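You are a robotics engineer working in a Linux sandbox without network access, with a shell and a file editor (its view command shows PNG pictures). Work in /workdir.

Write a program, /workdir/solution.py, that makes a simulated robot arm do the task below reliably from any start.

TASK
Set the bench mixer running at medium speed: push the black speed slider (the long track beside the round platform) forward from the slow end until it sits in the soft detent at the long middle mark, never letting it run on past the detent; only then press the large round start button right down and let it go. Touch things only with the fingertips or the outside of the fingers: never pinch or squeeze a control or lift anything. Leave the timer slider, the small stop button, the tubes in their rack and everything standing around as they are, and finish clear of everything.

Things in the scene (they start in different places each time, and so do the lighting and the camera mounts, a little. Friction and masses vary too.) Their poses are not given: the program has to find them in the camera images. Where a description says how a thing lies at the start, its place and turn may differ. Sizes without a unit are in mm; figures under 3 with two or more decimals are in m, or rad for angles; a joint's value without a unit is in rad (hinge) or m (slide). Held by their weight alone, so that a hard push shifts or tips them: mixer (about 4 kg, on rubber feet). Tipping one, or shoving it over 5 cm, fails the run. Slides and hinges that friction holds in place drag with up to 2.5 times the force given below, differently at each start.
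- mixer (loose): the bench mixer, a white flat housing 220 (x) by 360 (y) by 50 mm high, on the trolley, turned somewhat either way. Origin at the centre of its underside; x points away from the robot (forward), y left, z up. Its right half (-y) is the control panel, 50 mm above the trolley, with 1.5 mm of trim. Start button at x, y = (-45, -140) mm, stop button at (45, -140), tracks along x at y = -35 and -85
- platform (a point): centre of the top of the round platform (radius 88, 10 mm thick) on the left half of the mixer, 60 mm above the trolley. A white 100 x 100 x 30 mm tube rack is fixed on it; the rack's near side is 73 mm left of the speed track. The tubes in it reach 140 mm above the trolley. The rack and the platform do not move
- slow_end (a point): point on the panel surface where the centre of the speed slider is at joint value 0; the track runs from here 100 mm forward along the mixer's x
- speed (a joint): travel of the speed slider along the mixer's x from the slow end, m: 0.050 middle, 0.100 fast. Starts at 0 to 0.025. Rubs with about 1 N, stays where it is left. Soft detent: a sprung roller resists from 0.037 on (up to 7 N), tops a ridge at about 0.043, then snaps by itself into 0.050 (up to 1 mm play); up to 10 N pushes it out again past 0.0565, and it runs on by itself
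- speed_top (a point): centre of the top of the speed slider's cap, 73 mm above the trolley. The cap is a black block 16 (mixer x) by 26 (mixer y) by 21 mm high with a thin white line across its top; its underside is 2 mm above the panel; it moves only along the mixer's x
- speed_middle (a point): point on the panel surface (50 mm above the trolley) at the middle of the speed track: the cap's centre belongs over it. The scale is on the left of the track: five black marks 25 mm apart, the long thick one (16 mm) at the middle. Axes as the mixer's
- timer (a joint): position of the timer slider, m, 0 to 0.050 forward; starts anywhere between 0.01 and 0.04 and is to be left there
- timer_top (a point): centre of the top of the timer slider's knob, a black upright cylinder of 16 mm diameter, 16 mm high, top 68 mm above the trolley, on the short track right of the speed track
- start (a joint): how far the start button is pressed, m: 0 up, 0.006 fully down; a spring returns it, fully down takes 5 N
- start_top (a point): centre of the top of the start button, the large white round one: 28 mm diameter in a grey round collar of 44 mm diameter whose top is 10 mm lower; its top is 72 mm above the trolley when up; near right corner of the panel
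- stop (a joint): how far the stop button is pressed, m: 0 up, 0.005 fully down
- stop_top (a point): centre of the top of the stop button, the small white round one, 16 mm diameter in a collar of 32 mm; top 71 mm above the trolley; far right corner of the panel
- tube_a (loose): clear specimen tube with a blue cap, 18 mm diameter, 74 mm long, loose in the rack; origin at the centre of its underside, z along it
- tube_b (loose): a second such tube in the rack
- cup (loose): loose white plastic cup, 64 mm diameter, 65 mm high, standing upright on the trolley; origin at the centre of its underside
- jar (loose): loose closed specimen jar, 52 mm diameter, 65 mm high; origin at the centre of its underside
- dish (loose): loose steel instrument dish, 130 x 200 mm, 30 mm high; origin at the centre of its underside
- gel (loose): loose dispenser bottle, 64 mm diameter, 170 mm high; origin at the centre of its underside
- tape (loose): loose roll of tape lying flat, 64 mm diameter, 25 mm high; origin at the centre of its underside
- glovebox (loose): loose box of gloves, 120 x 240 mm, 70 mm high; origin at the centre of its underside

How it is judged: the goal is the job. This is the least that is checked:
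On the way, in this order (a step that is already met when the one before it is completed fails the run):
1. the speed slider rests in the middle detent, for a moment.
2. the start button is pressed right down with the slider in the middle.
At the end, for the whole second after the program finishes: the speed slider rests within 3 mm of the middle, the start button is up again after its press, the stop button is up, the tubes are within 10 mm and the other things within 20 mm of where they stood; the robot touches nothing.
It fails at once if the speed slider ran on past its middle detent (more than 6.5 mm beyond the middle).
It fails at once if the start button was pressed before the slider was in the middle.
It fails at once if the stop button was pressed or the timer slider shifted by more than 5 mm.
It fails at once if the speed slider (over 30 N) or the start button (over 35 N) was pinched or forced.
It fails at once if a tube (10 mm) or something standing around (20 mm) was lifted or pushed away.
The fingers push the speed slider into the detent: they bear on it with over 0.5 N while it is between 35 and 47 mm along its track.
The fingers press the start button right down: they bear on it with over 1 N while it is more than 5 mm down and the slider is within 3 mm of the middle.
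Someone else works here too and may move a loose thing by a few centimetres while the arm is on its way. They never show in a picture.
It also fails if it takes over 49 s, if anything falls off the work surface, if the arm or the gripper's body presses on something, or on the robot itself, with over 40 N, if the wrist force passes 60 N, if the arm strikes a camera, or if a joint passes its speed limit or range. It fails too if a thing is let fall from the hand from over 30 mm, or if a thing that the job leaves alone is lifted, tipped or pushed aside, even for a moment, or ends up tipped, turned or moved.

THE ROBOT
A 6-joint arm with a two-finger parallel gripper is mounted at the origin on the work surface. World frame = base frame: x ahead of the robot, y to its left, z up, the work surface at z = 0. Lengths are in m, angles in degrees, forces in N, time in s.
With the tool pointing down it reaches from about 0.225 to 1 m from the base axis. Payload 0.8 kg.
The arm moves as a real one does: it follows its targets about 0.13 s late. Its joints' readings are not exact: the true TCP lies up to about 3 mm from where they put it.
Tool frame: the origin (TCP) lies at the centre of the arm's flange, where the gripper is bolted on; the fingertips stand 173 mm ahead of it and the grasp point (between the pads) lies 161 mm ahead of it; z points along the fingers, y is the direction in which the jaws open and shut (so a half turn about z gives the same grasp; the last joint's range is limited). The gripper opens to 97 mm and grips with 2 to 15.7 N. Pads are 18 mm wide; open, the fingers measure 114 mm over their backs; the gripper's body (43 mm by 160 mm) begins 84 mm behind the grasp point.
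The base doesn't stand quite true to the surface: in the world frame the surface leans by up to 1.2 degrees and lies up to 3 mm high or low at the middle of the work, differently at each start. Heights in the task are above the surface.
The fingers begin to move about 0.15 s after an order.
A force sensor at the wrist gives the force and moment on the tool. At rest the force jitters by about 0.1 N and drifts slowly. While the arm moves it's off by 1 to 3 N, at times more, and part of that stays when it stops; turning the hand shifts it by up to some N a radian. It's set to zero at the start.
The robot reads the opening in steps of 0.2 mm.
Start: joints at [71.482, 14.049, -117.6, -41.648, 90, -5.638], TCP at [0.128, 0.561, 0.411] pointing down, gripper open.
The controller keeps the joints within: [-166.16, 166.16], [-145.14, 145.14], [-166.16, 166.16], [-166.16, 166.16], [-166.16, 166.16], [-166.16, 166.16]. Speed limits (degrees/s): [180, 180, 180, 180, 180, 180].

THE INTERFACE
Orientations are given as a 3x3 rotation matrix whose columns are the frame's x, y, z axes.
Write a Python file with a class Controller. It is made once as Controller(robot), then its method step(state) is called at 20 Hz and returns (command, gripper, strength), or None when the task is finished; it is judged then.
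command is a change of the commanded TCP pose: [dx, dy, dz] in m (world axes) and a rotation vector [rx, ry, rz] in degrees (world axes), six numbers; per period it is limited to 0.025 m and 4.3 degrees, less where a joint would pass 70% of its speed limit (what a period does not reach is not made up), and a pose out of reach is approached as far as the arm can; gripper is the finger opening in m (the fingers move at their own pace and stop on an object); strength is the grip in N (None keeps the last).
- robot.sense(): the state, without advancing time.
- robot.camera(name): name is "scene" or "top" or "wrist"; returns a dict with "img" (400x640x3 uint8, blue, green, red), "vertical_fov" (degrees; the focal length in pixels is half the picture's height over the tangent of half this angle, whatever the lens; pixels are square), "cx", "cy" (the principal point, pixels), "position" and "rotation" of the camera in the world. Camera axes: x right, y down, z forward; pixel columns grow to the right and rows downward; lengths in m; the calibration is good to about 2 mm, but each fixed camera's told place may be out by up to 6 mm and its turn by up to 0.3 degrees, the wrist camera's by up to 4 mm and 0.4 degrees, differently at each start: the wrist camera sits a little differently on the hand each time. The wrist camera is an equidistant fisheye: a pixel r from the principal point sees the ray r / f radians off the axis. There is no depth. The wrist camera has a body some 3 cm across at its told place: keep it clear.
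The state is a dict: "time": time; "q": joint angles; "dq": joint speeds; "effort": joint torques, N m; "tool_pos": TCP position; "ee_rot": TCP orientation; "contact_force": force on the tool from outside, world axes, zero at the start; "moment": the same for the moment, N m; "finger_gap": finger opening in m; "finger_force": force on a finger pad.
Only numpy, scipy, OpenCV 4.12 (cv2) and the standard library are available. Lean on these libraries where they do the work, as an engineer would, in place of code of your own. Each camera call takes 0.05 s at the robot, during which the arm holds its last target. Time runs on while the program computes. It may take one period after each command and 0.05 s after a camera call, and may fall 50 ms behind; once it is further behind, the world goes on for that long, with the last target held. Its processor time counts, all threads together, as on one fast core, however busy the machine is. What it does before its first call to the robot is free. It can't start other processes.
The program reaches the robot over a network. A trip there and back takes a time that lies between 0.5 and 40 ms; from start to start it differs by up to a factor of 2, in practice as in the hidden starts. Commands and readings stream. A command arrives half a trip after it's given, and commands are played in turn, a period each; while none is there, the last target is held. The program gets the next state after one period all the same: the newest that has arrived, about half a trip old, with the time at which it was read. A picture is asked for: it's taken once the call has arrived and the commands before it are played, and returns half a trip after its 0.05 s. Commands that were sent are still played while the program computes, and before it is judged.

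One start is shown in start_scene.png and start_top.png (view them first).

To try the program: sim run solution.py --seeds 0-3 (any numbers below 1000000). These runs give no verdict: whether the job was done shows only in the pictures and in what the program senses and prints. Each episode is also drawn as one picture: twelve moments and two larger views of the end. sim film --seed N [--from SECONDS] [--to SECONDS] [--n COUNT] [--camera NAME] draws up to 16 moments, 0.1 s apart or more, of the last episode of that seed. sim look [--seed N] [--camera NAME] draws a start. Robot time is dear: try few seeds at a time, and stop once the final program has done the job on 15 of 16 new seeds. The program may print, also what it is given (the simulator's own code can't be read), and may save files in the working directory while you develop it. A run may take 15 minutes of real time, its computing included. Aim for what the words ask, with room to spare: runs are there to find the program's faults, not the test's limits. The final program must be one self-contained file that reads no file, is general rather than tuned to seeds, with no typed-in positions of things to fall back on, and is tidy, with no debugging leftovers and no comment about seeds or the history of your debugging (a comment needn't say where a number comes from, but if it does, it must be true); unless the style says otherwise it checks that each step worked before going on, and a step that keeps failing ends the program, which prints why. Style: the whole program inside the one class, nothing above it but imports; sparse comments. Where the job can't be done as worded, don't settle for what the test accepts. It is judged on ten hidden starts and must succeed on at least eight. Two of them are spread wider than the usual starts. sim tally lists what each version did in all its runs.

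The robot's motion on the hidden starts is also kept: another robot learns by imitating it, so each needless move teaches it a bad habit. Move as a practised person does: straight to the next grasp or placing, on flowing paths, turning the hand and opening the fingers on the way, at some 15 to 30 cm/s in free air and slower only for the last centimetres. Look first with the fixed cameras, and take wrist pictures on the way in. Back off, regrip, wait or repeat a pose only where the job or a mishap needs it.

View /workdir/start_scene.png

View /workdir/start_top.png

```bash
cd /workdir; ls -la; sim --help; sim run --help; sim look --help; sim film --help; python3 -c "import cv2,scipy,numpy;print(cv2.__version__,scipy.__version__,numpy.__version__)"; nproc
```

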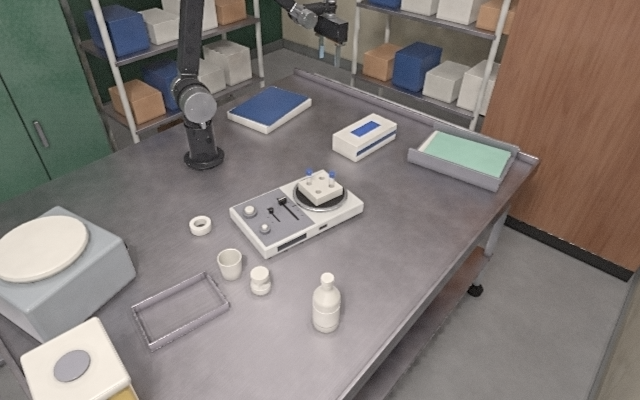

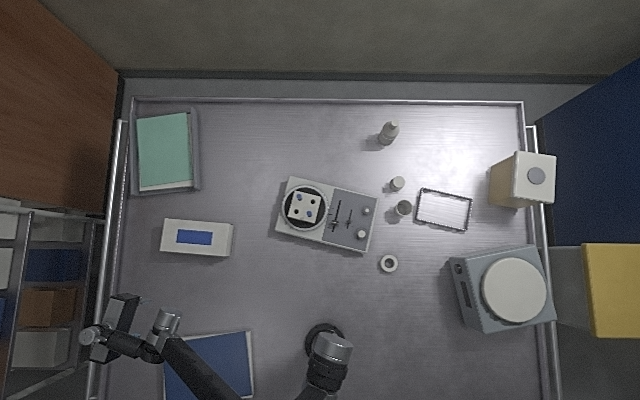

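```text
total 728
drwxr-xr-x  3 agent agent   4096 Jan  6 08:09 .
drwxr-xr-x 23 root  root    4096 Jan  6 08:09 ..
drwxr-xr-x  2 agent agent   4096 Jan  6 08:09 pics
-rw-r--r--  1 agent agent 360810 Jan  1  1970 start_scene.png
-rw-r--r--  1 agent agent 367313 Jan  1  1970 start_top.png
usage: sim [-h] {run,look,film,tally} ...

positional arguments:
  {run,look,film,tally}

options:
  -h, --help            show this help message and exit
usage: sim run [-h] [--seeds SEEDS] [--film] program

positional arguments:
  program

options:
  -h, --help     show this help message and exit
  --seeds SEEDS
  --film
usage: sim look [-h] [--seed SEED] [--camera CAMERA]

options:
  -h, --help       show this help message and exit
  --seed SEED
  --camera CAMERA
usage: sim film [-h] [--seed SEED] [--from START] [--to STOP] [--n N]
                [--camera CAMERA]

options:
  -h, --help       show this help message and exit
  --seed SEED
  --from START
  --to STOP
  --n N
  --camera CAMERA
4.12.0 1.16.1 2.3.5
4
```

```bash
cd /workdir; for s in 1 2 3; do sim look --seed $s --camera top; done; sim look --seed 1 --camera wrist; sim look --seed 1; ls pics
```

```text
picture: /workdir/pics/look_1.png
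picture: /workdir/pics/look_2.png
picture: /workdir/pics/look_3.png
picture: /workdir/pics/look_4.png
picture: /workdir/pics/look_5.png
look_1.png
look_2.png
look_3.png
look_4.png
look_5.png
```

```bash
cd /workdir; python3 -c "
import cv2,numpy as np
im=[cv2.imread(f'pics/look_{i}.png') for i in range(1,6)]
print([i.shape for i in im])
cv2.imwrite('m.png',np.vstack([np.hstack(im[:2]),np.hstack(im[2:4])]))"
```

View /workdir/m.png

View /workdir/pics/look_5.png

```text
[(400, 640, 3), (400, 640, 3), (400, 640, 3), (400, 640, 3), (400, 640, 3)]
```

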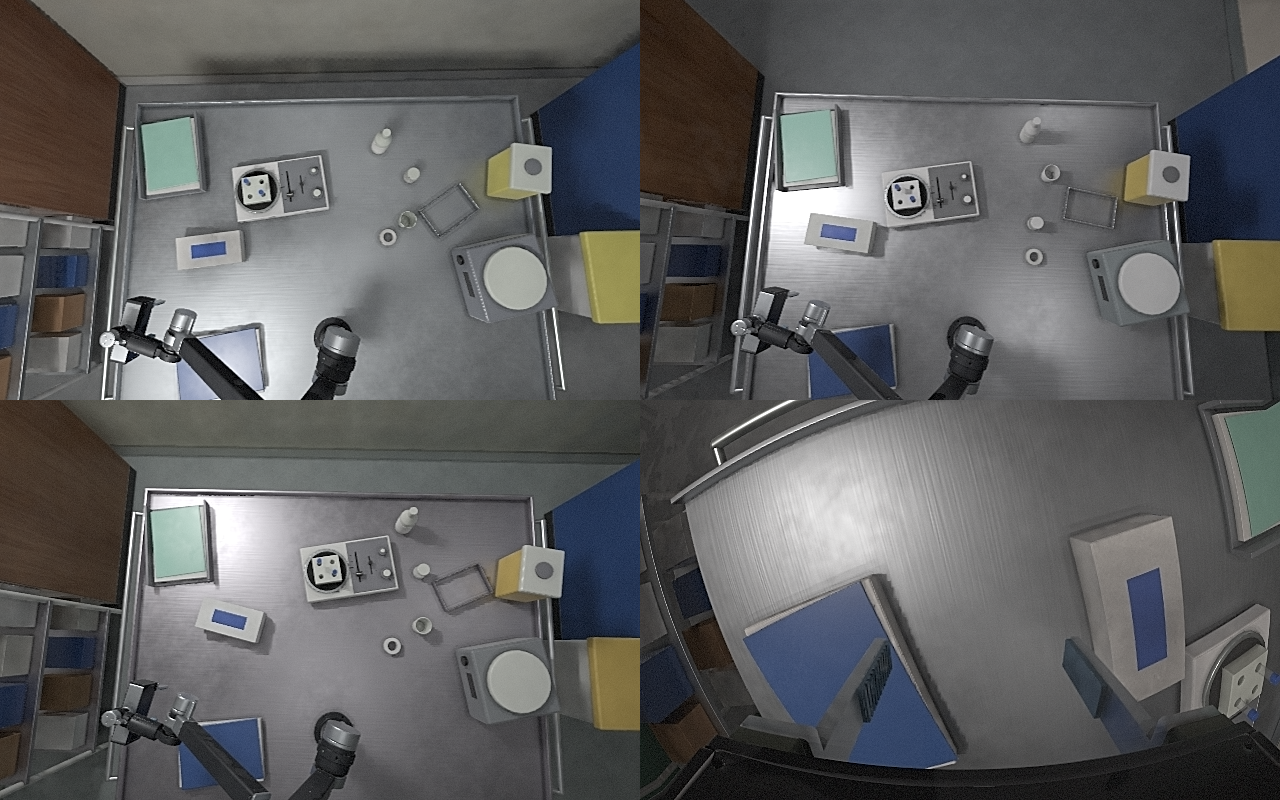

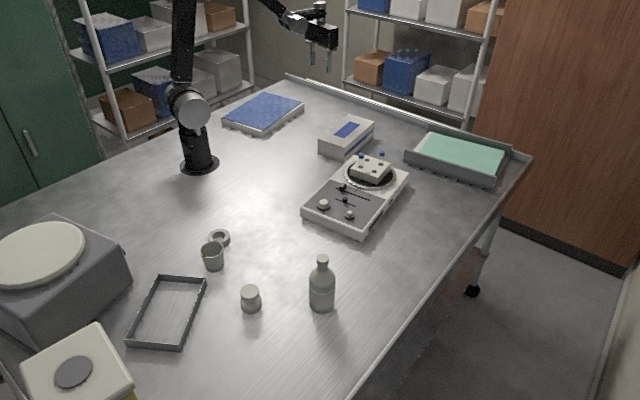

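```bash
cd /workdir; mkdir -p d; cat > p0.py <<'E'
import numpy as np, pickle, time, os
class Controller:
    def __init__(s, robot):
        s.r=robot
    def step(s, st):
        d={n:s.r.camera(n) for n in ('top','scene','wrist')}
        d['st']=st
        np.set_printoptions(precision=4,suppress=True)
        print(st)
        for n in ('top','scene','wrist'): print(n,{k:v for k,v in d[n].items() if k!='img'})
        R=np.array(st['ee_rot']); w=d['wrist']
        print('cam in tool',R.T@(np.array(w['position'])-st['tool_pos']),R.T@np.array(w['rotation']))
        pickle.dump(d,open('/workdir/d/s_%d.pkl'%time.time_ns(),'wb'))
        return None
E
time sim run p0.py --seeds 0-1; ls d
```

```text
seed 0: ran (1.47 s)
  peaks (forces smoothed over 0.04 s; joint_speed as a share of its limit): {'wrist_N': 0.03, 'joint_speed': 0.0}
  printed:
    {'time': 0.0, 'q': array([  71.4819,   14.0832, -117.64  ,  -41.6056,   90.0005,   -5.639 ]), 'dq': array([ 0.1084, -0.062 , -0.2075, -0.1162, -0.182 ,  0.0014]), 'effort': array([ -0.0214, -13.8077,   7.9074,  -1.4916,  -0.0039,   0.0025]), 'tool_pos': array([0.1281, 0.5604, 0.4104]), 'ee_rot': array([[ 0.2229,  0.9748, -0.0007],
           [ 0.9748, -0.2229, -0.0019],
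           [-0.002 , -0.0002, -1.    ]]), 'contact_force': array([0., 0., 0.]), 'moment': array([-0.0001, -0.001 ,  0.0006]), 'finger_force': 0.0, 'finger_gap': 0.096579}
    top {'vertical_fov': 62.77450103130452, 'cx': 319.1584144233574, 'cy': 199.62894204073226, 'position': array([0.3283, 0.0241, 1.2893]), 'rotation': array([[-0.0073, -0.9881,  0.1536],
           [-0.9999,  0.0087,  0.0083],
           [-0.0095, -0.1535, -0.9881]])}
    scene {'vertical_fov': 50.30696519629342, 'cx': 314.08731332928807, 'cy': 196.3164326581079, 'position': array([ 1.161 , -0.7419,  0.9104]), 'rotation': array([[ 0.7656,  0.4116, -0.4944],
           [ 0.6433, -0.4799,  0.5966],
           [ 0.0083, -0.7748, -0.6322]])}
    wrist {'vertical_fov': 65.70646984690485, 'cx': 321.5705772168035, 'cy': 196.15972216022925, 'position': array([0.132 , 0.635 , 0.3903]), 'rotation': array([[ 0.9747, -0.2151, -0.0615],
           [-0.2237, -0.9378, -0.2657],
           [-0.0005,  0.2727, -0.9621]])}
    cam in tool [ 0.0736 -0.0129  0.02  ] [[-0.0008 -0.9627 -0.2707]
     [ 1.     -0.0007 -0.0005]
     [ 0.0003 -0.2707  0.9627]]
seed 1: ran (1.47 s)
  peaks (forces smoothed over 0.04 s; joint_speed as a share of its limit): {'wrist_N': 0.02, 'joint_speed': 0.0}
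  printed:
    {'time': 0.0, 'q': array([  71.4832,   14.0831, -117.642 ,  -41.6061,   90.0011,   -5.6377]), 'dq': array([-0.0516,  0.0424, -0.1797, -0.0066,  0.2152,  0.1569]), 'effort': array([ -0.2339, -18.3266,   8.0265,  -1.498 ,  -0.0037,   0.0059]), 'tool_pos': array([0.1281, 0.5604, 0.4104]), 'ee_rot': array([[ 0.2229,  0.9748, -0.0007],
           [ 0.9748, -0.2229, -0.002 ],
           [-0.0021, -0.0002, -1.    ]]), 'contact_force': array([0., 0., 0.]), 'moment': array([0.0112, 0.0075, 0.0042]), 'finger_force': 0.0, 'finger_gap': 0.096579}
    top {'vertical_fov': 62.77450103130452, 'cx': 319.1584144233574, 'cy': 199.62894204073226, 'position': array([0.3311, 0.0502, 1.3115]), 'rotation': array([[-0.0203, -0.9893,  0.1445],
           [-0.9998,  0.0203, -0.0013],
           [-0.0017, -0.1445, -0.9895]])}
    scene {'vertical_fov': 50.30696519629342, 'cx': 314.08731332928807, 'cy': 196.3164326581079, 'position': array([ 1.1783, -0.7544,  0.8697]), 'rotation': array([[ 0.7728,  0.3813, -0.5074],
           [ 0.6346, -0.4738,  0.6105],
           [-0.0076, -0.7938, -0.6081]])}
    wrist {'vertical_fov': 65.70646984690485, 'cx': 321.5705772168035, 'cy': 196.15972216022925, 'position': array([0.132 , 0.635 , 0.3903]), 'rotation': array([[ 0.9747, -0.215 , -0.0615],
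           [-0.2237, -0.9378, -0.2657],
           [-0.0005,  0.2727, -0.9621]])}
    cam in tool [ 0.0736 -0.0129  0.02  ] [[-0.0008 -0.9627 -0.2707]
     [ 1.     -0.0007 -0.0005]
     [ 0.0003 -0.2707  0.9627]]
2 run
s_1799223038491873597.pkl
s_1799223039087797844.pkl

real	0m2.690s
user	0m0.023s
sys	0m0.004s
```

```bash
cd /workdir; cat > u.py <<'E'
import numpy as np, cv2, pickle, glob
def proj(c,P,fish=False):
    q=(P-c['position'])@c['rotation']; f=200/np.tan(np.radians(c['vertical_fov'])/2)
    r=np.hypot(q[...,0],q[...,1])+1e-12
    k=np.arctan2(r,q[...,2])/r if fish else 1/q[...,2]
    return np.stack([c['cx']+f*k*q[...,0],c['cy']+f*k*q[...,1]],-1)
def rect(c,xs,ys,z,fish=False,pose=(0,0,0)):
    X,Y=np.meshgrid(xs,ys,indexing='ij');a=pose[2]
    P=np.stack([pose[0]+X*np.cos(a)-Y*np.sin(a),pose[1]+X*np.sin(a)+Y*np.cos(a),X*0+z],-1)
    return cv2.remap(c['img'],proj(c,P,fish).astype('f4'),None,cv2.INTER_CUBIC)
E
python3 -c "
from u import *
o=[]
for f in sorted(glob.glob('d/s_*')):
    d=pickle.load(open(f,'rb'))
    o.append(np.hstack([rect(d[n],np.arange(.8,.3,-.001),np.arange(.45,-.25,-.001),.05) for n in ('top','scene')]))
cv2.imwrite('m.png',np.vstack(o))"
```

View /workdir/m.png

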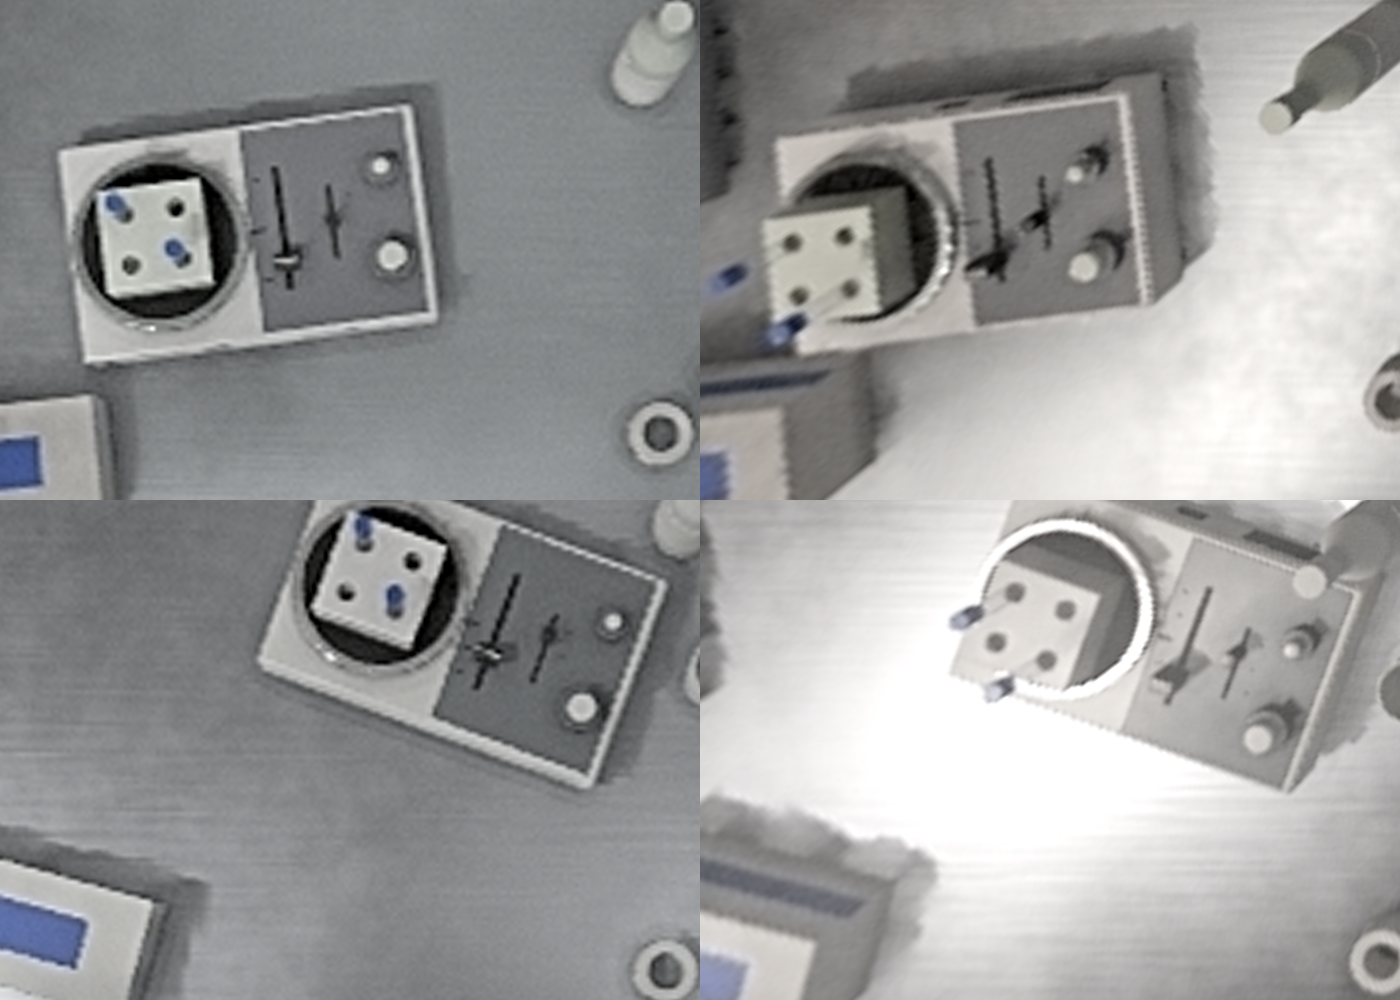

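```bash
cd /workdir; cat > p1.py <<'E'
import numpy as np, pickle, time, cv2, sys
sys.path.insert(0,'/workdir')
from scipy.spatial.transform import Rotation as Ro
def proj(c,P,fish=False):
    q=(P-c['position'])@c['rotation']; f=200/np.tan(np.radians(c['vertical_fov'])/2)
    r=np.hypot(q[...,0],q[...,1])+1e-12
    k=np.arctan2(r,q[...,2])/r if fish else 1/q[...,2]
    return np.stack([c['cx']+f*k*q[...,0],c['cy']+f*k*q[...,1]],-1)
def paint(x,y):
    g=np.full(x.shape,.5,'f4')
    g[(abs(x)<110)&(abs(y)<180)]=.8
    g[(abs(x)<100)&(y<-5)&(y>-170)]=.42
    g[np.hypot(x,y-88)<88]=.45
    g[np.hypot(x,y-88)<78]=.1
    g[(abs(x)<50)&(abs(y-88)<50)]=.8
    g[(abs(x)<60)&(abs(y+35)<3)]=.1
    g[(abs(x)<35)&(abs(y+85)<2)]=.1
    g[np.hypot(x+45,y+140)<14]=.8
    g[np.hypot(x-45,y+140)<8]=.8
    return g
def bp(g): return cv2.GaussianBlur(g,(0,0),1)-cv2.GaussianBlur(g,(0,0),5)
def find(c):
    X,Y=np.meshgrid(np.arange(.1,1.1,.004),np.arange(-.65,.7,.004),indexing='ij')
    im=bp(cv2.remap(cv2.cvtColor(c['img'],6).astype('f4'),proj(c,np.stack([X,Y,X*0+.055],-1)).astype('f4'),None,1))
    u,v=np.meshgrid(np.arange(-45,46)*4.,np.arange(-55,56)*4.,indexing='ij');b=[]
    for a in np.radians(np.arange(-44,45,2)):
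        t=bp(paint(u*np.cos(a)+v*np.sin(a),-u*np.sin(a)+v*np.cos(a)))
        _,m,_,l=cv2.minMaxLoc(cv2.matchTemplate(im,t,cv2.TM_CCOEFF_NORMED))
        b.append((m,X[l[1]+45,0],Y[0,l[0]+55],a))
    return max(b)
class Controller:
    def __init__(s, robot):
        s.r=robot; s.g=s.run(); s.log=[]; s.pics=[]; s.grip=0.
    def step(s, st):
        s.st=st
        try: c=next(s.g)
        except StopIteration:
            pickle.dump(dict(log=s.log,pics=s.pics,m=s.m),open('/workdir/d/p1_%d.pkl'%time.time_ns(),'wb')); return None
        s.log.append((st,s.p.copy()))
        return c,s.grip,None
    def go(s,p,R,T,hold=0):
        n=int(T*20); d=p-s.p; w=Ro.from_matrix(R@s.R.T).as_rotvec(degrees=True)
        u=np.linspace(0,1,n+1); u=3*u**2-2*u**3
        for k in np.diff(u):
            s.p=s.p+d*k; yield np.r_[d*k,w*k]
        s.R=R
        for k in range(hold): yield np.zeros(6)
    def pic(s): s.pics.append((s.r.camera('wrist'),s.st))
    def run(s):
        s.p=np.array(s.st['tool_pos']); s.R=np.array(s.st['ee_rot'])
        m,x,y,a=s.m=find(s.r.camera('top')); print(s.m)
        M=Ro.from_euler('z',a).as_matrix(); R=M@np.diag([1,-1,-1])
        W=lambda *q: np.array([x,y,.173])+M@np.array(q)/1000
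        s.pic()
        yield from s.go(W(-80,-35,200),R,3,6); s.pic()
        for z in (160,120,90,64):
            yield from s.go(W(-80,-35,z),R,.8,6); s.pic()
        for xx in (-50,-35,-24):
            yield from s.go(W(xx,-35,64),R,1.5,6); s.pic()
        yield from s.go(W(-30,-35,100),R,1,6); s.pic()
        yield from s.go(W(-45,-140,90),R,1,6); s.pic()
E
sim run p1.py --seeds 0; ls d pics
```

```text
seed 0: ran (17.73 s)
  peaks (forces smoothed over 0.04 s; joint_speed as a share of its limit): {'wrist_N': 5.08, 'joint_speed': 0.26}
  printed:
    (0.751571774482727, np.float64(0.6800000000000005), np.float64(-0.009999999999999454), np.float64(-0.3839724354387525))
seed 0 drawn, picture: /workdir/pics/film_3_0.png
1 run
d:
p1_1799223107739814787.pkl
s_1799223038491873597.pkl
s_1799223039087797844.pkl

pics:
film_3_0.png
look_1.png
look_2.png
look_3.png
look_4.png
look_5.png
```

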